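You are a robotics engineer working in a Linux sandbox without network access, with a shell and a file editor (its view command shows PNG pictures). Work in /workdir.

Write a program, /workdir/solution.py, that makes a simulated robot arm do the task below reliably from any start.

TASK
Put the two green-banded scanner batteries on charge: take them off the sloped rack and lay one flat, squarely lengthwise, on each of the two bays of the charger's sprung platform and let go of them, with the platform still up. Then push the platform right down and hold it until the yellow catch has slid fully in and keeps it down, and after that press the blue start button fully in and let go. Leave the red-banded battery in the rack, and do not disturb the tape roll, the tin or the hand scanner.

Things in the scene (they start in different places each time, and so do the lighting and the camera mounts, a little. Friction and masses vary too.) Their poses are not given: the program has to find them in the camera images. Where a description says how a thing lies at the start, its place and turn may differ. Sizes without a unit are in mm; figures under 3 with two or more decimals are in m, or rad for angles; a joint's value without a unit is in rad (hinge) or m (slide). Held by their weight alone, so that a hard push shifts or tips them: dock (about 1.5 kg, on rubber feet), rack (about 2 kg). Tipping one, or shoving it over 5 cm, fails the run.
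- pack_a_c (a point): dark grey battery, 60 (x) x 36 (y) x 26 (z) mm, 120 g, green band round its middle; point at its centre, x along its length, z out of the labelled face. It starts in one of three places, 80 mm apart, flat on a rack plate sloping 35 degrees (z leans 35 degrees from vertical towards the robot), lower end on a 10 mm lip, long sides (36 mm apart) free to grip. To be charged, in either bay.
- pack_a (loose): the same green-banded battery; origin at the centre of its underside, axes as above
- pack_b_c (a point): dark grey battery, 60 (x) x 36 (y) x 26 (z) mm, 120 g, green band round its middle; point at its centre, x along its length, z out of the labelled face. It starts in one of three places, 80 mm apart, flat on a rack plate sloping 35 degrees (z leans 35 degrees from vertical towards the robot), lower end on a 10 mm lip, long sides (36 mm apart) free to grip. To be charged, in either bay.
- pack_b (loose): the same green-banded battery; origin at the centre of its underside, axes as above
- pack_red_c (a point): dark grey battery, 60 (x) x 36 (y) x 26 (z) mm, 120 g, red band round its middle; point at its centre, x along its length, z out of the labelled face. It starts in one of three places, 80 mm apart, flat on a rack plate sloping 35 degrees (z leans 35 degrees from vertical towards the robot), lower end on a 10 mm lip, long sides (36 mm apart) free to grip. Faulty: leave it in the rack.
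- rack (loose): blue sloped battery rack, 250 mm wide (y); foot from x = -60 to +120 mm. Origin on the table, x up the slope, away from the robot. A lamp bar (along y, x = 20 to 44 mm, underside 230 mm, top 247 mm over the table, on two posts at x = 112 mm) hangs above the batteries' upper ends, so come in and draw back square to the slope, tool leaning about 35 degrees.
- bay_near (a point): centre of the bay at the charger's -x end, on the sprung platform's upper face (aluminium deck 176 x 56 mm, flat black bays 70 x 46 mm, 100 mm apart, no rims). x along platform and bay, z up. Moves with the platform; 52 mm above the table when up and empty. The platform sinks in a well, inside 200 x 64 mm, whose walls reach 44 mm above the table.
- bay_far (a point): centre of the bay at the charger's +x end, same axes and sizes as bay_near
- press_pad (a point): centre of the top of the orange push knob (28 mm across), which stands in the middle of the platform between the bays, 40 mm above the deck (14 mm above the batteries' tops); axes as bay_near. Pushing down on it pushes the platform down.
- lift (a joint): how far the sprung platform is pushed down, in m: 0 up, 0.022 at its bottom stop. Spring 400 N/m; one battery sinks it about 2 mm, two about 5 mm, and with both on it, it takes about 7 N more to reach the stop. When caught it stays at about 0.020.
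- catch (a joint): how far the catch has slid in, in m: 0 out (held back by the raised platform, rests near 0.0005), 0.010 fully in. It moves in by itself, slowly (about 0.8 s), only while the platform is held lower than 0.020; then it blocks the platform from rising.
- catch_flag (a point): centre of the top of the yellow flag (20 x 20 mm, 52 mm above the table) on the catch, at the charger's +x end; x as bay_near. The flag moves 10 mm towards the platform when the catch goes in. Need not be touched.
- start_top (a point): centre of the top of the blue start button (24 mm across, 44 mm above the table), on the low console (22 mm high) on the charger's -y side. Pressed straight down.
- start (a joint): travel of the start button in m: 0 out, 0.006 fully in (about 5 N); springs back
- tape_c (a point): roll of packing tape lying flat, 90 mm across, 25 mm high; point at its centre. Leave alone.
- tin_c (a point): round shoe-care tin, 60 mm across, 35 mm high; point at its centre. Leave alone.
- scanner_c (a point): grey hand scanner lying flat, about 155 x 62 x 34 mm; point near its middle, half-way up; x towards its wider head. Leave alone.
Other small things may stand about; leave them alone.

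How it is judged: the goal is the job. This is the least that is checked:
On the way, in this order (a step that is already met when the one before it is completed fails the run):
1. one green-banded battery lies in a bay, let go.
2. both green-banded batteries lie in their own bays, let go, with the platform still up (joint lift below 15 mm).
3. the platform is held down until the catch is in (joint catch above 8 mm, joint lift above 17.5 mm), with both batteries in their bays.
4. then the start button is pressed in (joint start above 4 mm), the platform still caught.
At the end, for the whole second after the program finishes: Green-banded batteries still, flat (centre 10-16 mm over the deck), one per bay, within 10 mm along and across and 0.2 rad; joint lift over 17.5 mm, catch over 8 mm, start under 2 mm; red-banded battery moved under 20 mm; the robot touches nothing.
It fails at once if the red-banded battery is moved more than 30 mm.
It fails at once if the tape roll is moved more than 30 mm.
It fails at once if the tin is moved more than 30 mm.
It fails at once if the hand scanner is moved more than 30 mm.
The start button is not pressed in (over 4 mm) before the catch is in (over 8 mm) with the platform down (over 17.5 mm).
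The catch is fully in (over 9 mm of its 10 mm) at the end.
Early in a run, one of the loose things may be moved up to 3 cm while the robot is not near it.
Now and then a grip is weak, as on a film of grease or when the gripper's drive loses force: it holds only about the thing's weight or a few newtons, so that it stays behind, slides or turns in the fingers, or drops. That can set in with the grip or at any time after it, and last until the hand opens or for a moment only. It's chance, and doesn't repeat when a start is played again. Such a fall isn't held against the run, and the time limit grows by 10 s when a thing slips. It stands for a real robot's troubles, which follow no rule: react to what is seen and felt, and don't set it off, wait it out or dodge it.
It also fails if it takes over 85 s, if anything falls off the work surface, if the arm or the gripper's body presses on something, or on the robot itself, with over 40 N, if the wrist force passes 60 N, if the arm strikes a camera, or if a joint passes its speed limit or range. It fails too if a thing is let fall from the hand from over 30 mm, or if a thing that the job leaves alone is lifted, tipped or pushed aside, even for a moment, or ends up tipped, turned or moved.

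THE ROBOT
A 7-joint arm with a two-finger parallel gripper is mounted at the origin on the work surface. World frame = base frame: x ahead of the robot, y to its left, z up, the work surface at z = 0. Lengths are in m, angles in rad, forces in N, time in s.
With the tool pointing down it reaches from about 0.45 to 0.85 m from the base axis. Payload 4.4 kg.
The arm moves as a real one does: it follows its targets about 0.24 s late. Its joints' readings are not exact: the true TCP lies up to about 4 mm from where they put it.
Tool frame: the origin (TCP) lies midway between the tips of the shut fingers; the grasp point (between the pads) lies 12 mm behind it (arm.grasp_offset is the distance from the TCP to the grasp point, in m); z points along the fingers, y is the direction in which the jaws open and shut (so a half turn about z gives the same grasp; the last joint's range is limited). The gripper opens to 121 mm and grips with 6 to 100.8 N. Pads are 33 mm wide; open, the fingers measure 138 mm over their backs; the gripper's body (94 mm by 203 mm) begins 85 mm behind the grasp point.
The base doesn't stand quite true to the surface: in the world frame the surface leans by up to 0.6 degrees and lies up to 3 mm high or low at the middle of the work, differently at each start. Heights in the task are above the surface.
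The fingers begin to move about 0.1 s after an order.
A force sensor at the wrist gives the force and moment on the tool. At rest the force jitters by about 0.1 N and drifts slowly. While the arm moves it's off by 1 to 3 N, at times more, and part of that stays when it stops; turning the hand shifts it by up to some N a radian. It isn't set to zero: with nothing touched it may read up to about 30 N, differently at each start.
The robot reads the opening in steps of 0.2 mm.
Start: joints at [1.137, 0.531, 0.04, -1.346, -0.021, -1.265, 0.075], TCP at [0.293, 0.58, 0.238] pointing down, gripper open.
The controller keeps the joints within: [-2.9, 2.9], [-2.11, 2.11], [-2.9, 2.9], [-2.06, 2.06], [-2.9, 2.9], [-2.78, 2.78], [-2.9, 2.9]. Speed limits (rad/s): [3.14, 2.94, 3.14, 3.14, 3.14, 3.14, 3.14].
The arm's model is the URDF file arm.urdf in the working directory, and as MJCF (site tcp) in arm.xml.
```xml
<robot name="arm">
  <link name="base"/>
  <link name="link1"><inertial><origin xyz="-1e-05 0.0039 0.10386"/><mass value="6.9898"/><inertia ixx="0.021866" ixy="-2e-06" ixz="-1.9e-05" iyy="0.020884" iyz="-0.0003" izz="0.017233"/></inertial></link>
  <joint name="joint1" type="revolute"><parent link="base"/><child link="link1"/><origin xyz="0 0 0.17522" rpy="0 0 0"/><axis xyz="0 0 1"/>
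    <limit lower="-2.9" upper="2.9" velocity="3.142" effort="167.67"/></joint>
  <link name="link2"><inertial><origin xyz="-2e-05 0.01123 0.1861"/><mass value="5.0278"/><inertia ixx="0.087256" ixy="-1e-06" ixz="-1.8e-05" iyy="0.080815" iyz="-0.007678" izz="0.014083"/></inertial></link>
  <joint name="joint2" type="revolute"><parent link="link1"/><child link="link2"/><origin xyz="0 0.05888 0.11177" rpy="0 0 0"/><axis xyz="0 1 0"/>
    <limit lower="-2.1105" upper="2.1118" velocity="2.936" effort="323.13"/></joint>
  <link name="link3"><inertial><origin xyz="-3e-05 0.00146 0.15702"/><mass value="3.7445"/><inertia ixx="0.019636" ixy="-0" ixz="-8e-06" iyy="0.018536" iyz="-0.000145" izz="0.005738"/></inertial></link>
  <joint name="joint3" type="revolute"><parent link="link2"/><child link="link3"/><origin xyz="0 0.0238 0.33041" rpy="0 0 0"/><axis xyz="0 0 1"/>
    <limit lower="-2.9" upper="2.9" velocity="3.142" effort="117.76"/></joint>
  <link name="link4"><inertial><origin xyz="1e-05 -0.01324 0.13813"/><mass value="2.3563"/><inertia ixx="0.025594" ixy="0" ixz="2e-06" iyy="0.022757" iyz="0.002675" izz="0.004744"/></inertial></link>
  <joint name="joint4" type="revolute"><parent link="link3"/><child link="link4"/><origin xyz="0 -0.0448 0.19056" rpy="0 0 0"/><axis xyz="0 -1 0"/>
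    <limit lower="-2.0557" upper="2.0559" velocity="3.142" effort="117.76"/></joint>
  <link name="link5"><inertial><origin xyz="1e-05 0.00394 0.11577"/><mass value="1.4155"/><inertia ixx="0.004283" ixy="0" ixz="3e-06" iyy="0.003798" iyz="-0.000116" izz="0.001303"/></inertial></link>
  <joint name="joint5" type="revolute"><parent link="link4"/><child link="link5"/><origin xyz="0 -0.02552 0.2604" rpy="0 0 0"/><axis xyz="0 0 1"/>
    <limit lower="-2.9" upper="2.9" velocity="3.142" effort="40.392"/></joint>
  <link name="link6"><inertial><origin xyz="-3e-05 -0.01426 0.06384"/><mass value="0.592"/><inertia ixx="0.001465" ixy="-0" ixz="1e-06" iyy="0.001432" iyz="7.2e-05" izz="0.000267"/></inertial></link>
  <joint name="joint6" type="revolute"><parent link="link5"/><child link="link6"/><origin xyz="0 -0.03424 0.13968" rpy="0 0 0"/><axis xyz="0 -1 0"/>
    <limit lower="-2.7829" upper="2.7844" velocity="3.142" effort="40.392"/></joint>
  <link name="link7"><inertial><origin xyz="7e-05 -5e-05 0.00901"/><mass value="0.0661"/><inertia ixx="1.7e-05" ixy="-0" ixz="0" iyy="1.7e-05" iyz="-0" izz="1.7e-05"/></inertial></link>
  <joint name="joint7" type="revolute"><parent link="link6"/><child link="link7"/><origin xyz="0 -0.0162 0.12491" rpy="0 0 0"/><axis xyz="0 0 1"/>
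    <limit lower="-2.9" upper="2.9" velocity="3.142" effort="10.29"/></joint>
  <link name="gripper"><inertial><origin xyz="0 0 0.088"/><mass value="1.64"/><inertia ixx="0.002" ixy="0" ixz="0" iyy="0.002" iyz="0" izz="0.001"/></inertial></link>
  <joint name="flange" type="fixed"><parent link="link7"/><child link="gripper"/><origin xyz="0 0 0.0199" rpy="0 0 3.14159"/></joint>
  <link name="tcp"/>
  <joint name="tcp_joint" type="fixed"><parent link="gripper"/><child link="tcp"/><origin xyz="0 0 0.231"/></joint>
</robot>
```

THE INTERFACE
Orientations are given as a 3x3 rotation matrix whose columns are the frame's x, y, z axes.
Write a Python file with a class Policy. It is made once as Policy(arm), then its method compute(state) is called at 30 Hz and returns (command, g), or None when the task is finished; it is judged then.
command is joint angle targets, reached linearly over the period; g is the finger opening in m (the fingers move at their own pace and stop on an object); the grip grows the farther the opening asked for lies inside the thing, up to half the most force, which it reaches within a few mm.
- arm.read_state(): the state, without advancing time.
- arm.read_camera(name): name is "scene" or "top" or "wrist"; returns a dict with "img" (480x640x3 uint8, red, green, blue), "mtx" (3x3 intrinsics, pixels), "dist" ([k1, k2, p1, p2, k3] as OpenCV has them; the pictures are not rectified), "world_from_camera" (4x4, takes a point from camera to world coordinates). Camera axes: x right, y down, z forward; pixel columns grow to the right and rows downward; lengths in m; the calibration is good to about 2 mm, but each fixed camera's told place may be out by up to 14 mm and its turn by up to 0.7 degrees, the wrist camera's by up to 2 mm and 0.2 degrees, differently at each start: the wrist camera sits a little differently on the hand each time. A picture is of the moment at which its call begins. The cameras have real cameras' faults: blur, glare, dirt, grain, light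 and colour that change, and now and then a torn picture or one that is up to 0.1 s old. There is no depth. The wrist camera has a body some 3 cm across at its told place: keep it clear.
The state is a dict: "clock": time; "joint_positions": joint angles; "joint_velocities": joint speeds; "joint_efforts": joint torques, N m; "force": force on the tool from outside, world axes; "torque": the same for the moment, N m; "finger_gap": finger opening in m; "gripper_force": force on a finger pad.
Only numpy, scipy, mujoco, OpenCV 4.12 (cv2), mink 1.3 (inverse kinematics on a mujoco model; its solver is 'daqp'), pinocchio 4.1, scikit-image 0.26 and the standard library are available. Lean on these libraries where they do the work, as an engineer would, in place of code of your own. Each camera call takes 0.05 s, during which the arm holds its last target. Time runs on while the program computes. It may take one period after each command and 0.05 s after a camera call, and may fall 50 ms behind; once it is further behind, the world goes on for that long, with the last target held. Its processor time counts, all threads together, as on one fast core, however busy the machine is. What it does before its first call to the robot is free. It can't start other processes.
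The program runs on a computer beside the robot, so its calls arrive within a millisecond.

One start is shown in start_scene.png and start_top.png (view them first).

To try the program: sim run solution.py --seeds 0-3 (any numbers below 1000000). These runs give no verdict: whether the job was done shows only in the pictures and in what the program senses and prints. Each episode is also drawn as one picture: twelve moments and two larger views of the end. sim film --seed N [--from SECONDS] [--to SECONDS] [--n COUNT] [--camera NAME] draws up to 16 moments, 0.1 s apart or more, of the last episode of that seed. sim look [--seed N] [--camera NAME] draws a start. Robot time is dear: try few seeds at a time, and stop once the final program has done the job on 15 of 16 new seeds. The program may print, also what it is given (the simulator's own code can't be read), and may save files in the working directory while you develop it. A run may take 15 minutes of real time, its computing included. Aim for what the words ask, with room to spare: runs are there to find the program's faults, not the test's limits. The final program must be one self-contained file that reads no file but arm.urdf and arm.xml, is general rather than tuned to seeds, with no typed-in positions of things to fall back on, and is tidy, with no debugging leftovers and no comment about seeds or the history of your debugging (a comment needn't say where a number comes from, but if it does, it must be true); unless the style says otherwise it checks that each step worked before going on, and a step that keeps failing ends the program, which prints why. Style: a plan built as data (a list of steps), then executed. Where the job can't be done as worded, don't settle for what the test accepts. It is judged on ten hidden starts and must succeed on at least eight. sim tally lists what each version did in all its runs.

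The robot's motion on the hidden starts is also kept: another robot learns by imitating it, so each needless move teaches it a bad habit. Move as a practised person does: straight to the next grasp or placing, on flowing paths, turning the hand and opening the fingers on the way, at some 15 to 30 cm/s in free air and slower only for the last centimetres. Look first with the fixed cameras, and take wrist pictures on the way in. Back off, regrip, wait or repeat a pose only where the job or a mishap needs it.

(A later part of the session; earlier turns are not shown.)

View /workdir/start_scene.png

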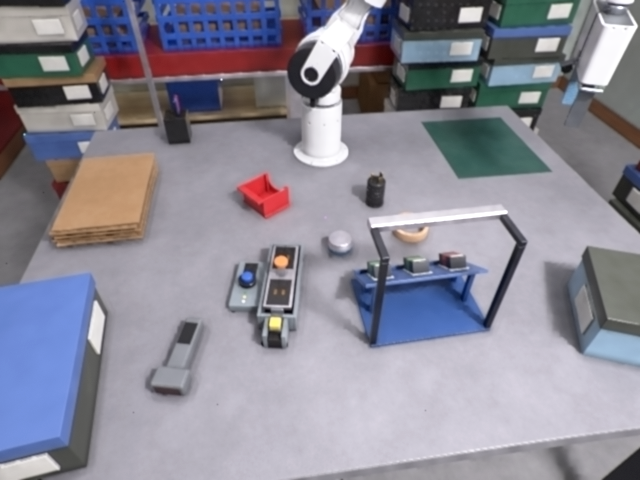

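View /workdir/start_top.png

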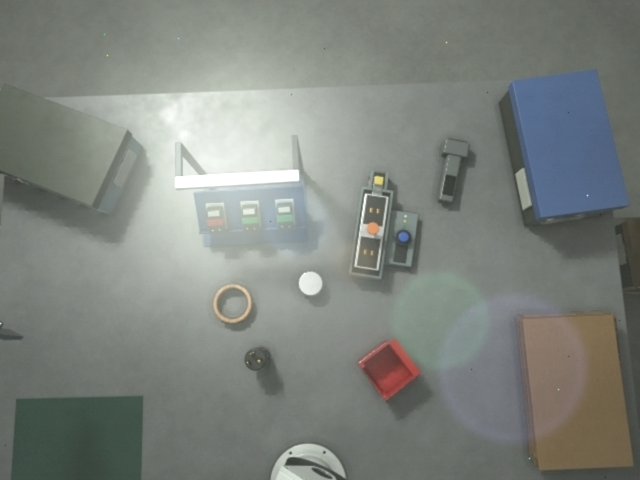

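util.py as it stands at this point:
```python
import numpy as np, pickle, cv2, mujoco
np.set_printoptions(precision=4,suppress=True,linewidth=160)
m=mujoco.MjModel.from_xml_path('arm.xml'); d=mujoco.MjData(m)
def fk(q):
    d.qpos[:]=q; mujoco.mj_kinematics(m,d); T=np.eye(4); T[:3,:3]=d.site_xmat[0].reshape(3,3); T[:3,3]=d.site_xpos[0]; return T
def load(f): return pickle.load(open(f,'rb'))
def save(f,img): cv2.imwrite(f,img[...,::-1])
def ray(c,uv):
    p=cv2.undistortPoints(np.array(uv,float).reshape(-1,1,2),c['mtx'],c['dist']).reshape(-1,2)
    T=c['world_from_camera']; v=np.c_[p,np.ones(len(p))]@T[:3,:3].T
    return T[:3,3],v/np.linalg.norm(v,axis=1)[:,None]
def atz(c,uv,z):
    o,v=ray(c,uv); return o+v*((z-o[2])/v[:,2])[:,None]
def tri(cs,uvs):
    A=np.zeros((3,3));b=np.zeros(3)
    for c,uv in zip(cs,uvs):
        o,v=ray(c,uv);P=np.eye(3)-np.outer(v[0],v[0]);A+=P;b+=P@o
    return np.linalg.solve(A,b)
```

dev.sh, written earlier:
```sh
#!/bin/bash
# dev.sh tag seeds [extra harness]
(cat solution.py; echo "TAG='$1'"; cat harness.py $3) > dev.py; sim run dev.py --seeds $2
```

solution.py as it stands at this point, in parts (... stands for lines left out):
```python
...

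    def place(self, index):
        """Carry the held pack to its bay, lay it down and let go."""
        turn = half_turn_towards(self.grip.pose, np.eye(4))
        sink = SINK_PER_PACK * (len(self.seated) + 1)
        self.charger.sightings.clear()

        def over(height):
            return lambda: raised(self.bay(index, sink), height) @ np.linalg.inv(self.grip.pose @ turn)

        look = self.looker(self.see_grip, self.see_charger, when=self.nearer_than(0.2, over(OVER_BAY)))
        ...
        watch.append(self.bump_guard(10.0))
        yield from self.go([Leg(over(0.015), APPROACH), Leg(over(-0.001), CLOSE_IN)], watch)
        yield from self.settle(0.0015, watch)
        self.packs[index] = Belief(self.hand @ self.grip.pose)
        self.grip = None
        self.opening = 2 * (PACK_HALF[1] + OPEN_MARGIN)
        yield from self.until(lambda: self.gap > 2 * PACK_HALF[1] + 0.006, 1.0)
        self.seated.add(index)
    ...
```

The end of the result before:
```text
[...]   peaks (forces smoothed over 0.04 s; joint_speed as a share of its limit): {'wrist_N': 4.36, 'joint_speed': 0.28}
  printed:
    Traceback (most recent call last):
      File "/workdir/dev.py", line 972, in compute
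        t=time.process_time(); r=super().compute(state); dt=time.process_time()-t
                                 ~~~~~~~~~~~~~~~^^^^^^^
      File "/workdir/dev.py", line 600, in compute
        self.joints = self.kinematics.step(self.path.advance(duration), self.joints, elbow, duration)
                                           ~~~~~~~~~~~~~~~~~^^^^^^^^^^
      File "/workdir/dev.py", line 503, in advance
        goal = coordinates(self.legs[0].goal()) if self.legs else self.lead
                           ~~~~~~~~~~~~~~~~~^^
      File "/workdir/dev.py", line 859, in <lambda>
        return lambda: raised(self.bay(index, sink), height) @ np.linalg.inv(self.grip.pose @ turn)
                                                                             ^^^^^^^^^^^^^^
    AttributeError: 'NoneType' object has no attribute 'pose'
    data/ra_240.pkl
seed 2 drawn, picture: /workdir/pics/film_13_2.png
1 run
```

```bash
cd /workdir; python - <<'E'
s=open('solution.py').read()
s=s.replace("""        turn = half_turn_towards(self.grip.pose, np.eye(4))
""","""        grip = self.grip
        turn = half_turn_towards(grip.pose, np.eye(4))
""").replace("np.linalg.inv(self.grip.pose @ turn)","np.linalg.inv(grip.pose @ turn)")
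s=s.replace("""        self.packs[index] = Belief(self.hand @ self.grip.pose)
        self.grip = None
""","""        self.packs[index] = Belief(self.hand @ grip.pose)
        self.grip = None
""")
open('solution.py','w').write(s)
E
cat > an.py <<'E'
from util import *
import sys, solution as S
def read(f):
    L=[]
    with open(f,'rb') as h:
        while 1:
            try: L.append(pickle.load(h))
            except EOFError: return L
def mm(c): return ' '.join('%7.1f'%(1e3*x) for x in c[:3])+' |'+' '.join('%6.1f'%np.degrees(x) for x in c[3:])
def trace(L,a=0,b=99,k=1):
    for i,r in enumerate(L):
        s=r['st']
        if a<=s['clock']<=b and i%k==0 and i:
            p=L[i-1];v=np.linalg.norm(r['hand'][:3]-p['hand'][:3])/(s['clock']-p['st']['clock'])
            print('%5.2f %-12s'%(s['clock'],r['cur'][:12]),mm(r['hand']),'v%3.0f'%(v*1e3),'F',' '.join('%5.1f'%x for x in s['force']-L[0]['st']['force']),'g%.1f %.0f'%(s['finger_gap']*1e3,s['gripper_force']),'lz%.1f'%(r['lead'][2]*1e3),'%.0fms'%(r['dt']*1e3))
def fits(L,a=0,b=99):
    for r in L:
        for p in r['pics']:
            t=p['st']['clock']
            if not a<=t<=b: continue
            H=fk(p['st']['joint_positions'])@S.HAND_FROM_TOOL
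            if not p['fits']: print('%5.2f %-12s'%(t,p['step'][:12]),p['cam'])
            for k,P,sh,su,g in p['fits']:
                inh=k=='G' and p['step'].startswith('place')
                print('%5.2f %-12s'%(t,p['step'][:12]),k+('h' if inh else ' '),mm(S.coordinates(np.linalg.inv(H)@P if inh else P)),'%.2f %3.0f'%(sh,su),'' if g else 'BAD','%.0fms'%(r['dt']*1e3))
def sheet(L,ts,f='m.png',cols=3,sc=1):
    P=[p for r in L for p in r['pics']];I=[]
    for t in ts:
        p=min(P,key=lambda p:abs(p['st']['clock']-t));pic=S.Picture(p);im=p['img'].copy()
        if im.mean()<70: im=np.clip(im*(90/im.mean()),0,255).astype(np.uint8)
        for k,T,sh,su,g in p['fits']:
            E={'G':S.PACK_EDGES[S.GREEN],'R':S.PACK_EDGES[S.RED],'F':S.FLAG_EDGES,'C':S.CHARGER_EDGES[0]}[k]
            for u in pic.project(S.place_points(T,E.point))[E.facing((pic.eye-T[:3,3])@T[:3,:3])]:
                if np.abs(u).max()<1e4: cv2.circle(im,tuple(int(round(x)) for x in u),0,(0,255,255) if g else (255,0,255),-1)
        cv2.putText(im,'%.2f %s'%(p['st']['clock'],p['step']),(5,470),0,.6,(255,0,0),2);I.append(im)
    while len(I)%cols: I.append(I[0]*0)
    M=np.vstack([np.hstack(I[i:i+cols]) for i in range(0,len(I),cols)]);save(f,cv2.resize(M,None,fx=sc,fy=sc,interpolation=cv2.INTER_AREA))
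E
./dev.sh a 2-2; python -c "
from an import *
L=read('data/ra_240.pkl');fits(L);trace(L,k=2)"
```

```text
seed 2: ran (19.75 s)
  peaks (forces smoothed over 0.04 s; joint_speed as a share of its limit): {'wrist_N': 22.42, 'joint_speed': 0.28}
  printed:
    data/ra_240.pkl
    Done after 18.4 s.
    0.0:survey() 0.08:pick(0,) 3.18:place(0,) 6.45:confirm(0,) 6.82:pick(1,) 9.58:place(1,) 12.67:confirm(1,) 13.03:latch() 16.12:press_start()
seed 2 drawn, picture: /workdir/pics/film_14_2.png
1 run
 0.00 survey()     top
 1.28 pick(0,)     G    605.1   280.3    79.7 |  10.7   34.9   -3.2 0.89  61  52ms
 1.47 pick(0,)     G    603.7   280.7    80.4 |  10.6   34.7   -3.5 0.84  52  32ms
 1.65 pick(0,)     G    602.5   280.5    80.6 |  10.9   34.7   -4.4 0.79  49  54ms
 1.83 pick(0,)     R    627.7   121.9    79.3 |  11.2   34.6   -3.5 0.88  46  40ms
 1.83 pick(0,)     G    601.5   280.5    80.4 |  10.3   34.7   -3.4 0.83  50  40ms
 2.02 pick(0,)     R    626.9   122.3    79.1 |   9.5   34.8   -2.3 0.96  70  66ms
 2.02 pick(0,)     G    600.8   281.0    79.9 |   9.9   34.5   -3.2 0.94  59  66ms
 2.20 pick(0,)     R    626.7   122.1    78.8 |   9.7   34.8   -2.1 0.95  69  68ms
 2.20 pick(0,)     G    600.3   280.9    80.5 |   9.5   34.6   -2.9 0.94  59  68ms
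 4.78 place(0,)    Gh    -2.3     0.0     2.6 |  -0.1    4.9   -0.0 1.00  40  131ms
 4.78 place(0,)    C    551.1  -142.9    -0.1 | -11.5   -0.0   -0.0 0.75  45  131ms
 4.97 place(0,)    Gh    -2.5     0.1     2.0 |  -0.3    5.0   -0.0 1.00  40  35ms
 4.97 place(0,)    C    549.9  -143.4    -0.4 | -11.7   -0.0   -0.0 0.69  67  35ms
 5.15 place(0,)    Gh    -2.5     0.1     1.8 |  -0.3    4.9   -0.0 1.00  40  50ms
 5.15 place(0,)    C    548.8  -143.8    -0.5 | -10.9   -0.0   -0.0 0.76  81  50ms
 5.33 place(0,)    Gh    -2.5     0.1     1.9 |  -0.3    4.8   -0.0 1.00  40  47ms
 5.33 place(0,)    C    547.8  -143.4    -0.4 | -11.2   -0.0   -0.0 0.82  84  47ms
 5.52 place(0,)    Gh    -2.5     0.1     1.9 |  -0.3    4.6   -0.0 0.97  39  45ms
 5.52 place(0,)    C    547.2  -143.7     0.1 | -11.0   -0.0   -0.1 0.84  68  45ms
 5.70 place(0,)    Gh    -2.5     0.2     2.0 |  -0.4    4.7   -0.0 0.94  38  54ms
 5.70 place(0,)    C    547.1  -143.0    -0.3 | -10.7   -0.1   -0.1 0.96  72  54ms
 5.88 place(0,)    Gh    -2.5     0.2     1.8 |  -0.4    4.7   -0.0 0.96  38  48ms
 5.88 place(0,)    C    547.0  -142.9    -0.3 | -10.7   -0.1   -0.0 0.96  65  48ms
 6.07 place(0,)    Gh    -2.3     0.1     2.2 |  -0.4    4.9   -0.0 0.93  37  46ms
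 6.07 place(0,)    C    547.1  -142.8    -0.1 | -10.7   -0.1   -0.1 0.93  60  46ms
 6.45 confirm(0,)  G    498.3  -133.8    62.6 | -10.0    0.6   -0.1 0.87  41  27ms
 6.63 confirm(0,)  G    498.7  -133.6    62.9 | -10.6    1.0    0.3 0.87  42  44ms
 7.65 pick(1,)     R    620.9   124.6    78.1 |   8.3   34.9   -1.1 0.82  43  57ms
 7.83 pick(1,)     R    621.6   124.7    79.0 |  10.8   35.0   -2.4 0.79  58  69ms
 7.83 pick(1,)     G    608.0   201.8    79.5 |  13.6   34.9   -3.4 0.59  14 BAD 69ms
 8.02 pick(1,)     R    622.5   124.6    79.2 |  10.1   34.8   -1.9 0.73  46  39ms
 8.02 pick(1,)     G    609.3   203.2    80.4 |   9.5   34.9   -0.7 0.71  51  39ms
 8.20 pick(1,)     R    623.2   124.3    80.2 |  10.6   34.8   -2.4 0.78  49  72ms
 8.20 pick(1,)     G    610.3   201.8    80.7 |   8.8   34.7    0.5 0.80  50  72ms
 8.38 pick(1,)     R    624.5   122.3    79.3 |   9.8   34.7   -2.0 0.82  51  66ms
 8.38 pick(1,)     G    611.1   202.4    80.7 |   9.6   34.5    0.2 0.82  51  66ms
 8.57 pick(1,)     R    624.4   123.1    80.2 |   9.7   34.7   -1.5 0.91  57  58ms
 8.57 pick(1,)     G    611.6   202.1    80.2 |   9.7   34.6   -0.1 0.92  58  58ms
10.92 place(1,)    Gh    -1.5    -0.0     2.4 |  -0.0    4.4   -0.0 0.96  38  63ms
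10.92 place(1,)    C    550.6  -144.9    -0.8 |  -9.9   -0.1   -0.1 0.82  31  63ms
11.10 place(1,)    Gh    -1.7     0.0     2.0 |  -0.1    3.9   -0.0 0.98  39  35ms
11.10 place(1,)    C    549.4  -144.6    -1.0 | -10.5   -0.1   -0.1 0.76  49  35ms
11.28 place(1,)    Gh    -1.8     0.1     1.9 |  -0.2    4.0   -0.0 0.98  39  51ms
11.28 place(1,)    C    548.5  -144.2    -0.3 | -10.8   -0.0   -0.1 0.83  63  51ms
11.47 place(1,)    Gh    -1.8     0.1     1.8 |  -0.3    4.1   -0.0 0.98  39  50ms
11.47 place(1,)    C    547.6  -144.4    -0.6 | -10.8   -0.0   -0.1 0.81  63  50ms
11.65 place(1,)    Gh    -1.8     0.1     1.9 |  -0.2    4.1   -0.1 0.96  38  26ms
11.65 place(1,)    C    546.8  -145.1    -1.3 | -10.9   -0.0   -0.1 0.90  46  26ms
11.83 place(1,)    Gh    -1.9     0.1     1.9 |  -0.3    3.8   -0.1 0.94  38  49ms
11.83 place(1,)    C    546.3  -145.1    -0.7 | -10.5   -0.0   -0.1 0.95  34  49ms
12.02 place(1,)    Gh    -1.8     0.1     1.9 |  -0.3    3.9   -0.1 0.93  37  39ms
12.02 place(1,)    C    546.6  -144.8    -0.6 | -10.7   -0.0   -0.1 0.94  27  39ms
12.20 place(1,)    Gh    -1.8     0.1     2.0 |  -0.3    3.8   -0.1 0.93  37  30ms
12.20 place(1,)    C    546.8  -144.6    -0.0 | -10.6   -0.0   -0.1 0.97  23  30ms
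12.38 place(1,)    Gh    -1.9     0.1     1.8 |  -0.4    3.7   -0.1 0.93  37  43ms
12.38 place(1,)    C    546.6  -144.5    -1.8 | -10.6   -0.0   -0.1 1.00  24  43ms
12.67 confirm(1,)  G    598.6  -154.9    59.9 |  -9.5   -0.2   -0.5 0.88  42  45ms
12.85 confirm(1,)  G    598.7  -154.8    60.2 |  -9.7   -0.2   -0.6 0.88  42  40ms
14.33 latch()      F    543.1  -143.1    -0.6 | -10.6   -0.0   -0.1 1.00  25  29ms
14.52 latch()      F    540.4  -142.7    -0.6 | -10.6   -0.0   -0.1 1.00  27  30ms
14.70 latch()      F    537.7  -142.1    -0.6 | -10.6   -0.0   -0.1 1.00  36  30ms
14.88 latch()      F    537.2  -142.0    -0.6 | -10.6   -0.0   -0.1 1.00  36  31ms
15.07 latch()      F    537.2  -142.0    -0.6 | -10.6   -0.0   -0.1 1.00  36  32ms
15.25 latch()      F    537.2  -142.0    -0.6 | -10.6   -0.0   -0.1 1.00  36  32ms
15.43 latch()      F    537.2  -142.0    -0.6 | -10.6   -0.0   -0.1 1.00  36  31ms
15.62 latch()      F    537.2  -142.0    -0.6 | -10.6   -0.0   -0.1 1.00  36  33ms
15.80 latch()      F    537.2  -142.0    -0.6 | -10.6   -0.0   -0.1 1.00  36  29ms
 0.12 pick(0,)       292.8   579.9   237.8 |  63.2   -0.1    0.0 v  0 F  -0.1   0.0   0.1 g121.0 0 lz233.9 3ms
 0.18 pick(0,)       292.9   579.8   237.8 |  63.2   -0.1   -0.0 v  2 F  -0.1   0.1   0.2 g121.0 0 lz230.1 2ms
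 0.25 pick(0,)       292.8   579.5   237.7 |  63.2   -0.1    0.0 v  7 F  -0.4  -0.4   0.2 g115.5 0 lz226.2 4ms
 0.32 pick(0,)       294.1   578.9   237.3 |  62.9    0.1    0.1 v 31 F  -1.0   1.3   0.1 g105.8 0 lz222.4 1ms
 0.38 pick(0,)       297.4   575.9   235.2 |  62.2    0.5    0.1 v 92 F  -1.3   1.4  -0.4 g95.2 0 lz218.5 1ms
 0.45 pick(0,)       303.6   569.1   232.2 |  61.0    1.1    0.1 v162 F  -0.5   0.7  -0.8 g84.2 0 lz214.7 0ms
 0.52 pick(0,)       312.7   559.5   229.2 |  59.2    2.1    0.0 v216 F  -0.7   0.1  -0.7 g73.2 0 lz210.8 3ms
 0.58 pick(0,)       323.5   548.1   226.1 |  57.2    3.2   -0.0 v246 F   0.7   0.5   0.5 g65.0 0 lz207.0 1ms
 0.65 pick(0,)       335.0   536.0   222.7 |  54.9    4.4   -0.0 v257 F  -1.1   1.2   0.4 g62.7 0 lz203.1 1ms
 0.72 pick(0,)       346.4   523.8   219.1 |  52.6    5.6   -0.0 v257 F   0.8   0.2   1.1 g62.2 0 lz199.3 2ms
 0.78 pick(0,)       357.8   511.5   215.2 |  50.4    6.8   -0.0 v258 F  -0.6  -0.9   1.0 g62.1 0 lz195.4 1ms
 0.85 pick(0,)       369.2   499.2   211.2 |  48.1    8.0    0.0 v258 F   0.2  -0.3  -0.3 g62.1 0 lz191.6 1ms
 0.92 pick(0,)       380.5   486.9   207.5 |  45.8    9.2    0.1 v255 F   0.1  -1.4   0.4 g62.1 0 lz187.7 2ms
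 0.98 pick(0,)       391.9   474.7   203.8 |  43.5   10.5    0.1 v257 F  -0.9   0.2   1.9 g62.1 0 lz183.9 3ms
 1.05 pick(0,)       403.2   462.4   199.7 |  41.1   11.7    0.2 v258 F  -0.0  -0.9   0.4 g62.1 0 lz180.0 1ms
 1.12 pick(0,)       414.6   450.1   195.6 |  38.8   12.9    0.2 v259 F   0.4  -0.2   0.7 g62.1 0 lz176.2 3ms
 1.18 pick(0,)       426.0   437.8   191.5 |  36.5   14.1    0.2 v259 F  -1.4  -1.4  -0.8 g62.1 0 lz172.3 3ms
 1.25 pick(0,)       437.4   425.5   187.4 |  34.2   15.3    0.3 v259 F  -0.4  -0.9  -0.8 g62.1 0 lz168.5 3ms
 1.37 pick(0,)       457.5   403.9   180.5 |  30.2   17.4    0.3 v259 F  -0.5  -1.4  -2.1 g62.1 0 lz161.6 1ms
 1.43 pick(0,)       468.1   392.4   177.1 |  28.1   18.6    0.2 v233 F  -0.1  -0.7  -1.4 g62.1 0 lz157.7 1ms
 1.55 pick(0,)       488.2   371.5   170.8 |  24.2   20.8    0.1 v261 F   0.9  -0.3  -1.2 g62.1 0 lz151.1 1ms
 1.62 pick(0,)       498.5   359.1   167.2 |  22.2   22.0   -0.1 v241 F   0.3  -0.0  -0.6 g62.1 0 lz147.3 2ms
 1.73 pick(0,)       517.4   336.0   160.7 |  18.5   24.4   -0.9 v268 F   0.2  -1.4  -0.8 g62.1 0 lz142.1 1ms
 1.80 pick(0,)       526.8   322.8   157.1 |  16.7   25.6   -1.4 v243 F  -1.1   0.0  -0.3 g62.1 0 lz134.5 1ms
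 1.92 pick(0,)       543.4   300.0   151.1 |  13.4   27.7   -2.4 v244 F  -1.2  -1.9   1.2 g62.1 0 lz121.0 1ms
 1.98 pick(0,)       550.3   290.0   147.7 |  12.1   28.6   -2.9 v175 F  -1.5  -1.1  -0.4 g62.1 0 lz113.2 1ms
 2.10 pick(0,)       559.9   281.9   139.7 |  10.9   29.4   -3.2 v122 F   0.1  -0.7  -0.3 g62.1 0 lz99.4 3ms
 2.17 pick(0,)       564.3   279.9   133.8 |  10.6   29.5   -3.3 v112 F  -1.4  -0.5   0.6 g62.1 0 lz91.5 1ms
 2.28 pick(0,)       573.6   279.7   121.3 |  10.3   29.6   -3.3 v138 F   0.8  -0.5  -0.3 g62.1 0 lz86.5 2ms
 2.35 pick(0,)       578.8   279.4   114.0 |  10.3   29.7   -3.4 v133 F  -0.5   0.0   0.4 g62.1 0 lz83.2 1ms
 2.42 pick(0,)       583.9   279.6   106.5 |  10.1   29.7   -3.3 v136 F  -1.3   0.3   0.2 g62.1 0 lz79.9 2ms
 2.48 pick(0,)       588.3   279.7    99.1 |   9.9   29.7   -3.3 v125 F  -0.4  -0.4  -0.3 g62.1 0 lz76.6 1ms
 2.55 pick(0,)       591.8   279.7    92.9 |   9.8   29.6   -3.2 v101 F  -0.8  -0.6  -0.2 g62.1 0 lz75.8 1ms
 2.62 pick(0,)       594.5   279.8    88.2 |   9.7   29.6   -3.2 v 75 F  -0.5  -0.1  -0.2 g62.1 0 lz75.8 1ms
 2.68 pick(0,)       596.8   280.1    84.6 |   9.6   29.6   -3.2 v 61 F  -1.1  -0.4  -0.3 g62.1 0 lz75.8 1ms
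 2.75 pick(0,)       599.1   280.7    81.7 |   9.6   29.6   -3.1 v 55 F  -0.3   0.2  -0.6 g62.1 0 lz75.8 1ms
 2.82 pick(0,)       601.0   280.9    79.3 |   9.6   29.6   -3.1 v 44 F  -0.8  -0.6  -0.6 g62.1 0 lz75.8 1ms
 2.88 pick(0,)       602.3   281.0    77.5 |   9.6   29.6   -3.1 v 29 F  -0.8  -0.0  -0.4 g62.1 0 lz75.8 2ms
 2.95 pick(0,)       603.0   280.9    76.6 |   9.6   29.6   -3.1 v 14 F  -0.5  -0.6  -0.1 g62.1 0 lz75.8 1ms
 3.02 pick(0,)       603.3   281.0    76.3 |   9.6   29.6   -3.0 v  5 F  -0.5  -0.5  -0.4 g60.1 0 lz75.8 2ms
 3.08 pick(0,)       603.4   281.2    76.3 |   9.6   29.6   -3.0 v  3 F  -0.5  -0.4   0.0 g51.7 0 lz75.8 2ms
 3.15 pick(0,)       603.5   281.3    76.3 |   9.6   29.6   -3.0 v  2 F  -0.3  -0.4   0.1 g41.4 0 lz75.8 1ms
 3.22 place(0,)      603.5   281.3    76.3 |   9.6   29.6   -3.0 v  1 F  -2.4  -0.2   2.7 g36.0 50 lz83.5 1ms
 3.28 place(0,)      603.5   281.3    76.3 |   9.6   29.6   -3.0 v  2 F  -3.0  -0.4   3.6 g36.0 50 lz91.1 3ms
 3.35 place(0,)      603.5   281.3    76.3 |   9.6   29.6   -3.0 v  1 F  -3.1  -0.4   3.7 g36.0 50 lz98.8 1ms
 3.42 place(0,)      603.4   281.0    76.6 |   9.5   29.6   -3.0 v 12 F   0.9   0.1  -1.9 g35.9 49 lz106.5 1ms
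 3.48 place(0,)      602.1   280.2    78.5 |   9.5   29.6   -3.1 v 45 F   1.7   0.3  -1.6 g35.9 49 lz114.2 1ms
 3.55 place(0,)      599.2   279.4    82.7 |   9.5   29.5   -3.1 v 88 F   2.4  -0.0  -1.4 g35.9 49 lz121.0 1ms
 3.62 place(0,)      594.5   279.1    88.5 |   9.5   29.5   -3.1 v120 F  -1.0  -1.2  -1.8 g35.9 49 lz121.0 1ms
 3.68 place(0,)      589.3   278.9    95.6 |   9.5   29.4   -3.1 v135 F  -0.9  -1.7  -1.0 g35.9 49 lz121.0 1ms
 3.75 place(0,)      584.2   278.8   103.2 |   9.5   29.4   -3.0 v137 F  -0.9   0.3  -0.6 g35.9 49 lz120.9 1ms
 3.82 place(0,)      579.4   277.3   110.2 |   9.5   29.3   -3.0 v126 F  -1.1   1.3  -0.3 g35.9 49 lz120.9 1ms
 3.88 place(0,)      575.1   272.8   115.7 |   9.3   29.0   -2.9 v128 F  -1.0   1.4   0.1 g35.9 49 lz120.9 1ms
 3.95 place(0,)      570.9   264.3   118.9 |   9.0   28.2   -2.8 v163 F  -0.3   2.0  -0.3 g35.9 49 lz120.9 2ms
 4.02 place(0,)      567.6   251.2   120.4 |   8.4   27.1   -2.7 v217 F  -0.3   1.6  -1.9 g35.9 49 lz120.9 1ms
 4.08 place(0,)      564.7   235.2   120.8 |   7.6   25.8   -2.6 v251 F   0.1  -1.1  -1.7 g35.9 49 lz120.8 1ms
 4.15 place(0,)      562.0   218.0   120.9 |   6.7   24.5   -2.5 v262 F  -1.8   0.2  -0.9 g35.9 49 lz120.8 1ms
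 4.22 place(0,)      559.2   200.8   120.9 |   5.9   23.1   -2.5 v262 F  -0.4   0.1  -1.3 g35.9 49 lz120.8 3ms
 4.28 place(0,)      556.2   183.6   120.9 |   5.0   21.7   -2.3 v262 F   0.4   0.7  -1.2 g35.9 49 lz120.8 3ms
 4.35 place(0,)      553.1   166.4   120.8 |   4.2   20.3   -2.2 v264 F  -1.2   0.0  -2.0 g35.9 49 lz120.7 2ms
 4.42 place(0,)      549.5   148.9   120.4 |   3.4   18.9   -2.1 v267 F  -2.4  -1.1  -2.0 g35.9 49 lz120.7 2ms
 4.48 place(0,)      546.1   131.7   120.2 |   2.5   17.4   -2.0 v262 F  -1.9   0.6  -0.2 g35.9 49 lz120.7 2ms
 4.55 place(0,)      543.1   114.6   120.2 |   1.7   16.0   -1.9 v259 F  -0.7   0.4  -1.8 g35.9 49 lz120.7 1ms
 4.62 place(0,)      540.0    97.6   120.2 |   0.9   14.6   -1.8 v259 F  -0.4  -1.4   0.3 g35.9 49 lz120.7 2ms
 4.68 place(0,)      537.0    80.6   120.2 |   0.1   13.2   -1.6 v259 F  -0.9  -0.7  -0.0 g35.9 49 lz120.6 2ms
 4.75 place(0,)      533.9    63.7   120.5 |  -0.7   11.8   -1.5 v258 F   0.3  -0.3  -1.0 g35.9 49 lz120.6 2ms
 4.87 place(0,)      528.7    34.1   120.8 |  -2.2    9.4   -1.3 v258 F  -0.3  -0.9  -1.2 g35.9 49 lz121.0 0ms
 4.93 place(0,)      525.9    18.5   120.8 |  -2.9    8.2   -1.2 v230 F  -1.3   0.4  -2.1 g35.9 49 lz121.3 3ms
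 5.05 place(0,)      520.8   -10.7   121.0 |  -4.4    5.7   -0.9 v261 F  -1.6  -0.7  -1.9 g35.9 49 lz121.8 1ms
 5.12 place(0,)      518.2   -27.1   121.0 |  -5.2    4.4   -0.8 v240 F  -0.6  -0.8  -2.5 g35.9 49 lz122.2 2ms
 5.23 place(0,)      514.0   -57.1   121.5 |  -6.9    1.7   -0.6 v266 F   0.1  -0.5  -2.1 g35.9 49 lz117.7 1ms
 5.30 place(0,)      511.8   -73.8   121.6 |  -7.9    0.3   -0.5 v245 F  -0.8   0.6  -2.9 g35.9 49 lz108.4 3ms
 5.42 place(0,)      507.7  -103.1   121.9 |  -9.6   -2.2   -0.3 v255 F  -1.4  -0.4  -1.1 g35.9 49 lz92.1 3ms
 5.48 place(0,)      505.6  -117.2   121.0 | -10.4   -3.3   -0.2 v198 F  -1.0  -1.5  -0.8 g35.9 49 lz82.7 3ms
 5.60 place(0,)      502.8  -131.0   114.0 | -11.1   -4.4   -0.2 v125 F  -0.8  -1.1  -0.4 g35.9 49 lz71.9 2ms
 5.67 place(0,)      501.9  -132.7   107.6 | -11.2   -4.7   -0.0 v 98 F  -0.7  -1.3  -1.0 g35.9 49 lz67.9 2ms
 5.78 place(0,)      501.8  -132.8    92.7 | -11.0   -4.8    0.1 v134 F  -0.3  -0.3  -1.2 g35.9 49 lz60.9 1ms
 5.85 place(0,)      500.8  -132.8    84.5 | -10.8   -4.9    0.0 v119 F  -1.1  -1.1  -1.6 g35.9 49 lz59.1 4ms
 5.97 place(0,)      499.8  -133.1    73.2 | -10.7   -4.9    0.0 v 92 F  -1.3   0.0  -1.9 g35.9 49 lz59.1 2ms
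 6.03 place(0,)      499.5  -133.3    68.7 | -10.6   -4.9   -0.0 v 63 F  -1.2   0.2  -0.9 g35.9 49 lz59.1 1ms
 6.15 place(0,)      499.3  -133.5    62.9 | -10.5   -4.8    0.0 v 47 F  -0.6   0.2  -1.8 g35.9 49 lz59.0 2ms
 6.22 place(0,)      499.1  -133.6    60.9 | -10.5   -4.8    0.0 v 27 F  -0.5  -0.5  -1.9 g35.9 49 lz59.0 2ms
< truncated lines 159-183 >
...7 g62.1 0 lz142.1 1ms
 8.20 pick(1,)       558.1   131.7   138.1 |   4.2   23.2    0.1 v256 F  -0.2  -1.8   0.7 g62.1 0 lz128.8 72ms
 8.32 pick(1,)       562.0   162.3   141.3 |   6.2   26.2    0.1 v251 F  -0.8   1.1   0.0 g62.1 0 lz121.3 2ms
 8.38 pick(1,)       563.7   177.2   142.7 |   7.4   27.7    0.0 v220 F  -0.8   0.6   0.6 g62.1 0 lz108.0 66ms
 8.50 pick(1,)       567.9   194.6   139.9 |   8.8   29.3    0.0 v115 F  -0.6  -0.1   0.2 g62.1 0 lz100.5 1ms
 8.57 pick(1,)       571.0   198.9   135.1 |   9.3   29.6   -0.0 v113 F  -1.4   0.5  -0.2 g62.1 0 lz88.9 58ms
 8.68 pick(1,)       580.1   201.3   123.0 |   9.4   29.8   -0.0 v135 F  -0.1   0.1  -0.2 g62.1 0 lz85.6 1ms
 8.75 pick(1,)       585.2   201.6   115.7 |   9.5   29.8   -0.0 v137 F   0.1  -0.4  -0.6 g62.1 0 lz82.3 1ms
 8.82 pick(1,)       590.8   202.2   108.2 |   9.5   29.8    0.1 v143 F  -0.2  -1.0   0.1 g62.1 0 lz79.0 1ms
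 8.88 pick(1,)       596.2   202.4   100.8 |   9.5   29.7    0.1 v135 F  -0.5  -0.4  -0.4 g62.1 0 lz76.6 1ms
 8.95 pick(1,)       600.9   202.5    94.4 |   9.6   29.7    0.1 v114 F  -0.8  -0.5  -0.8 g62.1 0 lz76.6 1ms
 9.02 pick(1,)       604.7   202.6    89.2 |   9.6   29.6    0.1 v 89 F  -0.9  -0.6  -0.3 g62.1 0 lz76.6 2ms
 9.08 pick(1,)       607.6   203.0    85.2 |   9.7   29.6    0.1 v 71 F  -0.2  -0.6  -0.4 g62.1 0 lz76.6 1ms
 9.15 pick(1,)       610.0   203.3    82.0 |   9.7   29.6    0.1 v 56 F   0.2  -1.0  -0.5 g62.1 0 lz76.6 2ms
 9.22 pick(1,)       611.7   203.3    79.6 |   9.7   29.6    0.1 v 40 F   0.1  -0.3  -1.1 g62.1 0 lz76.6 2ms
 9.28 pick(1,)       612.7   203.2    78.1 |   9.7   29.6    0.1 v 23 F  -0.2  -0.7  -0.4 g62.1 0 lz76.6 1ms
 9.35 pick(1,)       613.2   203.1    77.4 |   9.7   29.6    0.1 v 10 F  -0.2  -0.3  -0.0 g62.1 0 lz76.6 1ms
 9.42 pick(1,)       613.5   203.1    77.2 |   9.6   29.6    0.1 v  4 F  -0.7  -0.4   0.0 g56.4 0 lz76.6 2ms
 9.48 pick(1,)       613.6   203.1    77.2 |   9.6   29.6    0.1 v  2 F  -0.6  -0.3   0.0 g46.8 0 lz76.6 1ms
 9.55 pick(1,)       613.8   203.0    77.1 |   9.6   29.6    0.1 v  3 F   1.2  -2.7  -0.1 g36.0 1 lz76.6 1ms
 9.62 place(1,)      613.8   203.0    77.1 |   9.6   29.6    0.1 v  0 F  -4.7  -0.8   7.0 g35.7 50 lz84.2 2ms
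 9.68 place(1,)      613.8   203.0    77.1 |   9.6   29.6    0.1 v  0 F  -4.6  -0.6   7.4 g35.7 50 lz91.9 2ms
 9.75 place(1,)      613.7   203.0    77.1 |   9.6   29.6    0.1 v  0 F  -4.7  -0.7   7.4 g35.7 50 lz99.6 1ms
 9.82 place(1,)      613.6   202.8    77.4 |   9.6   29.6    0.1 v 11 F   0.6  -0.3  -1.6 g35.7 50 lz107.3 2ms
 9.88 place(1,)      612.4   202.0    79.3 |   9.6   29.6    0.1 v 46 F   2.2   0.2  -1.5 g35.7 50 lz115.0 1ms
 9.95 place(1,)      609.5   200.8    83.5 |   9.5   29.6   -0.0 v 89 F   2.3  -0.7  -1.1 g35.7 50 lz121.8 3ms
10.02 place(1,)      604.8   200.1    89.4 |   9.5   29.5   -0.0 v121 F  -1.0   0.3  -0.6 g35.7 50 lz121.7 3ms
10.08 place(1,)      599.6   199.6    96.5 |   9.5   29.5    0.0 v135 F  -0.7  -0.6  -1.1 g35.7 50 lz121.7 3ms
10.15 place(1,)      594.7   198.8   104.1 |   9.5   29.5    0.1 v136 F  -0.9   0.0  -1.3 g35.7 50 lz121.6 1ms
10.22 place(1,)      590.1   197.1   111.1 |   9.4   29.3    0.2 v124 F  -1.7   0.7  -0.6 g35.7 50 lz121.5 1ms
10.28 place(1,)      587.1   192.2   116.7 |   9.2   28.9    0.2 v121 F  -0.1   1.5   0.2 g35.7 50 lz121.4 1ms
10.35 place(1,)      584.7   183.5   119.6 |   8.7   27.9    0.3 v154 F  -1.6   1.0  -0.8 g35.7 50 lz121.3 1ms
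10.42 place(1,)      584.3   170.6   120.9 |   8.0   26.6    0.4 v207 F  -2.1   0.4  -0.2 g35.7 50 lz121.2 5ms
10.48 place(1,)      585.3   154.9   121.3 |   7.2   25.1    0.3 v243 F  -1.5   0.3  -1.0 g35.7 50 lz121.2 3ms
10.55 place(1,)      586.4   138.0   121.6 |   6.2   23.5    0.3 v258 F   0.1   0.5  -1.7 g35.7 50 lz121.1 1ms
10.62 place(1,)      587.5   120.7   121.6 |   5.2   21.8    0.3 v259 F   0.3   0.2  -1.7 g35.7 50 lz121.0 4ms
10.68 place(1,)      588.5   103.2   121.5 |   4.2   20.1    0.3 v263 F  -0.1   0.4  -1.7 g35.7 50 lz120.9 2ms
10.75 place(1,)      589.4    85.7   121.5 |   3.2   18.4    0.3 v263 F   0.2   0.7  -1.2 g35.7 50 lz120.8 3ms
10.82 place(1,)      590.2    68.2   121.4 |   2.1   16.7    0.3 v263 F  -0.4  -1.0  -0.1 g35.7 50 lz120.7 1ms
10.88 place(1,)      591.1    50.8   121.3 |   1.1   15.0    0.2 v263 F  -1.4  -0.9   0.1 g35.7 50 lz120.7 2ms
11.00 place(1,)      592.5    20.2   121.3 |  -0.6   12.0    0.2 v262 F  -0.2  -0.9  -1.0 g35.7 50 lz120.9 1ms
11.07 place(1,)      593.1     4.2   121.1 |  -1.6   10.5    0.2 v232 F  -2.0  -0.0   0.1 g35.7 50 lz121.1 2ms
11.18 place(1,)      594.8   -25.6   121.4 |  -3.3    7.5    0.2 v262 F  -0.2  -0.9  -0.6 g35.7 50 lz121.5 0ms
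11.25 place(1,)      595.8   -42.4   121.2 |  -4.2    6.0    0.1 v244 F  -1.7  -0.0  -1.5 g35.7 50 lz121.7 1ms
11.37 place(1,)      598.2   -72.8   121.7 |  -5.8    3.1    0.1 v268 F  -0.4  -2.2  -1.2 g35.7 50 lz117.3 1ms
11.43 place(1,)      599.5   -89.9   121.6 |  -6.7    1.6    0.1 v246 F   0.3   1.3  -0.9 g35.7 50 lz108.0 2ms
11.55 place(1,)      601.7  -119.8   121.9 |  -8.4   -1.0    0.0 v260 F   0.6  -1.5   0.1 g35.7 50 lz91.7 3ms
11.62 place(1,)      602.4  -134.7   120.8 |  -9.3   -2.1   -0.0 v209 F   0.6  -1.6  -1.0 g35.7 50 lz82.4 6ms
11.73 place(1,)      602.0  -150.4   113.5 | -10.2   -3.4   -0.1 v139 F  -0.1  -1.5  -0.2 g35.7 50 lz70.2 1ms
11.80 place(1,)      601.4  -152.9   106.9 | -10.4   -3.8   -0.1 v104 F  -2.3  -1.5   0.1 g35.7 50 lz66.2 1ms
11.92 place(1,)      601.7  -152.7    92.2 | -10.4   -4.0    0.1 v131 F   0.1   0.3  -0.9 g35.7 50 lz59.2 2ms
11.98 place(1,)      601.0  -152.7    83.8 | -10.4   -4.1    0.0 v121 F  -0.9   0.1  -0.4 g35.7 50 lz56.0 3ms
12.10 place(1,)      600.1  -153.0    71.8 | -10.5   -4.1    0.0 v 99 F  -0.5  -0.1  -2.0 g35.7 50 lz56.0 3ms
12.17 place(1,)      599.8  -153.1    67.0 | -10.5   -4.1    0.0 v 67 F  -0.2   0.4  -2.2 g35.7 50 lz56.0 1ms
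12.28 place(1,)      599.6  -153.4    60.6 | -10.4   -4.1    0.0 v 51 F  -0.2  -0.8   0.0 g35.7 50 lz56.1 1ms
12.35 place(1,)      599.4  -153.7    58.4 | -10.4   -4.0    0.0 v 30 F  -0.2  -0.1   0.6 g35.7 50 lz56.1 2ms
12.47 place(1,)      599.2  -154.1    56.9 | -10.3   -3.9    0.0 v 10 F  -0.5  -0.3   1.0 g35.7 50 lz56.2 1ms
12.53 place(1,)      599.2  -154.2    56.6 | -10.3   -3.9    0.0 v  4 F  -0.4  -0.1   0.9 g35.7 50 lz56.2 1ms
12.60 place(1,)      599.2  -154.4    56.4 | -10.3   -3.8    0.0 v  4 F  -0.6  -0.6  -0.2 g37.7 0 lz56.2 2ms
12.67 confirm(1,)    599.1  -154.5    56.3 | -10.3   -3.8    0.0 v  4 F  -0.7  -0.5   0.0 g46.0 0 lz67.8 45ms
12.78 confirm(1,)    599.0  -154.5    56.2 | -10.3   -3.8    0.0 v  1 F  -0.5  -0.4   0.1 g59.9 0 lz77.1 3ms
12.85 confirm(1,)    599.1  -154.5    56.2 | -10.3   -3.8    0.0 v  1 F  -0.5  -0.3   0.2 g61.4 0 lz93.4 40ms
12.97 confirm(1,)    598.6  -154.6    58.5 | -10.4   -3.9    0.0 v 35 F  -0.5  -0.7  -0.6 g61.9 0 lz102.7 1ms
13.03 latch()        598.6  -154.5    62.8 | -10.4   -3.9    0.0 v 79 F  -0.9  -0.2  -1.4 g62.1 0 lz105.8 3ms
13.10 latch()        599.3  -154.6    70.6 | -10.4   -3.9    0.0 v128 F  -0.0   0.2  -0.8 g62.1 0 lz105.2 1ms
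13.17 latch()        600.5  -154.6    80.1 | -10.3   -3.9    0.0 v147 F   0.4  -0.2   0.3 g60.1 0 lz104.6 3ms
13.23 latch()        600.9  -155.0    89.4 | -10.3   -3.7    0.0 v136 F   1.3  -0.0   0.7 g51.7 0 lz104.2 1ms
13.30 latch()        598.6  -155.4    97.0 | -10.4   -3.4   -0.0 v117 F   1.2   0.3   1.4 g41.4 0 lz94.8 1ms
13.37 latch()        591.7  -154.6   101.7 | -10.5   -2.8   -0.0 v134 F   1.9  -0.7   0.4 g30.6 0 lz92.2 1ms
13.43 latch()        580.8  -152.8   104.0 | -10.6   -2.1   -0.0 v179 F   0.1   0.1   0.0 g19.7 0 lz88.2 1ms
13.50 latch()        568.4  -150.1   104.6 | -10.7   -1.3   -0.0 v190 F  -1.1  -0.5   0.5 g8.6 0 lz84.2 1ms
13.57 latch()        558.3  -147.5   103.7 | -10.7   -0.6    0.1 v144 F  -2.6   0.4   0.6 g2.2 0 lz80.2 3ms
13.63 latch()        552.2  -145.7   101.0 | -10.7   -0.2    0.1 v 92 F  -2.0  -0.6   0.9 g0.5 0 lz76.2 1ms
13.70 latch()        549.6  -144.9    96.9 | -10.7    0.0    0.1 v 71 F  -1.4  -0.6   0.4 g0.5 0 lz72.2 2ms
13.77 latch()        548.7  -145.0    92.1 | -10.7    0.1    0.0 v 75 F  -0.7  -0.1  -0.2 g0.5 0 lz71.0 1ms
13.83 latch()        548.0  -145.3    87.0 | -10.7    0.0   -0.0 v 77 F  -0.6  -1.0   0.3 g0.5 0 lz70.4 1ms
13.90 latch()        547.9  -145.3    82.4 | -10.7    0.0   -0.1 v 67 F   0.5   0.3   4.4 g0.5 2 lz69.9 1ms
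13.97 latch()        547.9  -145.2    78.4 | -10.6    0.0   -0.1 v 58 F   0.9   0.1   5.2 g0.5 3 lz69.4 1ms
14.03 latch()        547.9  -145.2    75.2 | -10.6    0.0   -0.1 v 44 F   1.8  -0.8   5.5 g0.5 3 lz68.8 2ms
14.10 latch()        547.9  -145.2    73.0 | -10.6    0.0   -0.2 v 29 F   2.4  -0.8   6.3 g0.5 3 lz68.3 1ms
14.17 latch()        547.9  -145.1    71.6 | -10.6    0.1   -0.2 v 18 F   2.3  -0.9   6.7 g0.5 3 lz67.8 3ms
14.23 latch()        547.9  -145.2    70.8 | -10.6    0.1   -0.2 v 11 F   1.5  -0.9   6.8 g0.5 3 lz67.2 2ms
14.30 latch()        547.9  -145.2    70.3 | -10.6    0.1   -0.2 v  8 F   1.4  -0.6   9.9 g0.5 5 lz66.7 1ms
14.42 latch()        547.9  -145.2    70.1 | -10.5    0.1   -0.2 v  1 F  -1.2   1.9  20.4 g0.5 10 lz69.6 3ms
14.48 latch()        547.9  -145.2    70.0 | -10.5    0.1   -0.2 v  1 F  -2.1   3.1  22.5 g0.5 11 lz69.6 1ms
14.60 latch()        547.9  -145.2    70.1 | -10.5    0.1   -0.2 v  0 F  -1.8   3.2  22.1 g0.5 11 lz69.6 1ms
14.67 latch()        547.9  -145.2    70.1 | -10.6    0.1   -0.2 v  1 F  -1.7   3.5  22.4 g0.5 11 lz69.6 1ms
14.78 latch()        547.9  -145.2    70.1 | -10.6    0.1   -0.2 v  1 F  -2.0   4.1  21.2 g0.5 11 lz69.6 1ms
14.85 latch()        547.9  -145.2    70.1 | -10.6    0.1   -0.2 v  0 F  -2.0   4.2  21.0 g0.5 10 lz69.6 4ms
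14.97 latch()        547.9  -145.2    70.1 | -10.6    0.1   -0.2 v  1 F  -1.9   4.2  20.4 g0.5 10 lz69.6 1ms
15.03 latch()        548.0  -145.2    70.1 | -10.6    0.1   -0.2 v  1 F  -1.8   4.2  20.4 g0.5 10 lz69.6 1ms
15.15 latch()        547.9  -145.2    70.1 | -10.6    0.1   -0.2 v  0 F  -2.0   4.4  20.4 g0.5 10 lz69.6 1ms
15.22 latch()        548.0  -145.2    70.1 | -10.6    0.1   -0.2 v  1 F  -1.8   4.1  20.2 g0.5 10 lz69.6 1ms
15.33 latch()        547.9  -145.2    70.1 | -10.6    0.1   -0.2 v  0 F  -2.0   4.3  20.2 g0.5 10 lz69.6 2ms
15.40 latch()        547.9  -145.2    70.1 | -10.6    0.1   -0.2 v  1 F  -1.9   4.3  20.3 g0.5 10 lz69.6 1ms
15.52 latch()        547.9  -145.2    70.1 | -10.6    0.1   -0.2 v  1 F  -1.9   4.2  20.3 g0.5 10 lz69.6 2ms
15.58 latch()        547.9  -145.2    70.1 | -10.6    0.1   -0.2 v  1 F  -1.8   4.3  20.2 g0.5 10 lz69.6 3ms
15.70 latch()        547.9  -145.2    70.1 | -10.6    0.1   -0.2 v  0 F  -1.8   4.3  20.2 g0.5 10 lz69.6 1ms
15.77 latch()        548.0  -145.2    70.1 | -10.6    0.1   -0.2 v  1 F  -1.9   4.4  20.3 g0.5 10 lz69.6 1ms
15.88 latch()        548.0  -145.2    70.1 | -10.6    0.1   -0.2 v  0 F  -1.8   4.3  20.1 g0.5 10 lz69.6 1ms
15.95 latch()        547.9  -145.2    70.1 | -10.6    0.1   -0.2 v  1 F  -1.9   4.2  20.1 g0.5 10 lz74.3 4ms
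16.02 latch()        548.0  -145.2    70.1 | -10.6    0.1   -0.2 v  1 F  -1.8   4.1  20.4 g0.5 10 lz83.6 3ms
16.08 latch()        547.9  -145.2    70.1 | -10.6    0.1   -0.2 v  1 F  -1.8   4.3  19.0 g0.5 9 lz89.6 3ms
16.15 press_start(   547.9  -145.2    70.3 | -10.6    0.1   -0.2 v  3 F  -0.2   3.5   8.6 g0.5 4 lz88.2 3ms
16.22 press_start(   547.9  -145.2    71.2 | -10.7    0.1   -0.2 v 20 F   1.5   2.7   4.7 g0.5 3 lz86.8 1ms
16.28 press_start(   547.5  -145.6    74.1 | -10.6    0.0   -0.2 v 53 F   0.2  -0.5  -0.5 g0.5 0 lz85.3 0ms
16.35 press_start(   546.6  -147.0    78.6 | -10.5   -0.1   -0.2 v 77 F   0.1   0.8   0.6 g0.5 0 lz83.9 0ms
16.42 press_start(   546.3  -151.3    83.2 | -10.4   -0.0   -0.2 v103 F   0.1   1.3   1.0 g0.5 0 lz78.8 0ms
16.48 press_start(   545.4  -160.4    86.1 | -10.4    0.1   -0.1 v162 F  -0.1   0.6   0.9 g0.5 0 lz69.5 1ms
16.55 press_start(   543.1  -173.9    86.9 | -10.4    0.2   -0.1 v219 F  -0.1  -0.6   0.2 g0.5 0 lz60.1 1ms
16.62 press_start(   539.8  -189.2    86.0 | -10.5    0.1   -0.1 v235 F  -1.2  -0.6   0.0 g0.5 0 lz51.5 4ms
16.68 press_start(   536.7  -202.5    83.4 | -10.6    0.1   -0.1 v196 F  -1.8  -1.9   0.1 g0.5 0 lz47.5 3ms
16.75 press_start(   534.2  -211.5    78.8 | -10.8    0.0   -0.1 v146 F  -2.7  -2.3   1.4 g0.5 0 lz43.5 2ms
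16.82 press_start(   533.8  -216.4    72.2 | -10.8    0.1   -0.1 v120 F  -1.4  -2.0   1.2 g0.5 0 lz39.5 1ms
16.88 press_start(   533.6  -217.9    64.2 | -10.8    0.0   -0.1 v123 F  -0.8  -1.5   0.8 g0.5 0 lz38.9 1ms
16.95 press_start(   533.1  -217.9    56.4 | -10.7   -0.1   -0.1 v114 F  -0.1  -0.7  -0.1 g0.5 0 lz38.4 2ms
17.02 press_start(   532.9  -217.6    50.1 | -10.6   -0.1   -0.1 v 88 F   0.3  -0.3  -0.4 g0.5 0 lz37.9 2ms
17.08 press_start(   532.8  -217.4    45.4 | -10.6   -0.1   -0.1 v 63 F  -0.4   0.8  -0.3 g0.5 0 lz37.3 1ms
17.15 press_start(   532.9  -217.4    42.3 | -10.6   -0.1   -0.1 v 40 F  -1.5   0.0   1.7 g0.5 1 lz36.8 2ms
17.22 press_start(   532.9  -217.4    40.5 | -10.6   -0.1   -0.1 v 23 F  -1.7   0.6   3.0 g0.5 2 lz36.3 3ms
17.28 press_start(   532.9  -217.4    39.4 | -10.6   -0.1   -0.0 v 13 F  -2.0   0.9   4.0 g0.5 2 lz35.7 1ms
17.35 press_start(   532.9  -217.4    38.8 | -10.6   -0.1   -0.0 v 10 F  -2.3   1.9   4.3 g0.5 2 lz35.2 1ms
17.42 press_start(   532.9  -217.4    38.2 | -10.6   -0.0    0.0 v  9 F  -2.5   2.3   4.7 g0.5 2 lz34.7 1ms
17.48 press_start(   532.9  -217.4    37.6 | -10.6   -0.0    0.0 v  7 F  -2.9   3.4  11.1 g0.5 6 lz37.6 2ms
17.55 press_start(   532.9  -217.4    37.4 | -10.6   -0.0    0.0 v  3 F  -3.5   4.0  20.4 g0.5 10 lz37.6 3ms
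17.62 press_start(   532.9  -217.4    37.5 | -10.6   -0.0    0.0 v  1 F  -3.5   4.4  19.9 g0.5 10 lz37.6 2ms
17.68 press_start(   532.9  -217.4    37.5 | -10.6   -0.0    0.0 v  1 F  -3.9   4.1  18.0 g0.5 9 lz37.6 1ms
17.75 press_start(   532.9  -217.4    37.6 | -10.6   -0.0    0.0 v  1 F  -4.7   3.6  14.4 g0.5 7 lz47.0 1ms
17.82 press_start(   532.9  -217.4    37.6 | -10.6   -0.0    0.0 v  1 F  -4.6   3.3  12.9 g0.5 6 lz56.3 2ms
17.88 press_start(   532.9  -217.4    37.7 | -10.6   -0.0    0.0 v  2 F  -3.7   3.0   8.9 g0.5 5 lz65.6 1ms
17.95 press_start(   532.9  -217.4    38.2 | -10.7   -0.0    0.0 v 11 F  -1.2   2.5   4.0 g0.5 2 lz75.0 1ms
18.02 press_start(   532.8  -217.4    40.4 | -10.7   -0.0    0.0 v 42 F   0.5   1.6   2.6 g0.5 2 lz84.3 2ms
18.08 press_start(   532.4  -217.9    45.4 | -10.7   -0.1   -0.0 v 87 F  -0.6  -0.1  -0.8 g0.5 0 lz87.6 1ms
18.15 press_start(   532.0  -218.3    53.0 | -10.7   -0.1   -0.0 v121 F  -0.4  -0.7  -1.3 g0.5 0 lz87.6 1ms
18.22 press_start(   532.5  -218.1    62.0 | -10.7   -0.1    0.0 v139 F   0.3  -0.6  -0.0 g0.5 0 lz87.6 2ms
18.28 press_start(   533.2  -217.8    71.2 | -10.6    0.0    0.0 v135 F  -0.1  -0.1   0.8 g0.5 0 lz87.6 3ms
18.35 press_start(   533.7  -217.6    78.9 | -10.6    0.1    0.1 v108 F   0.4  -0.7   1.1 g0.5 0 lz87.6 1ms
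18.42 press_start(   534.0  -217.4    84.1 | -10.6    0.1    0.1 v 66 F  -0.6  -0.3   1.0 g0.5 0 lz87.6 1ms
```

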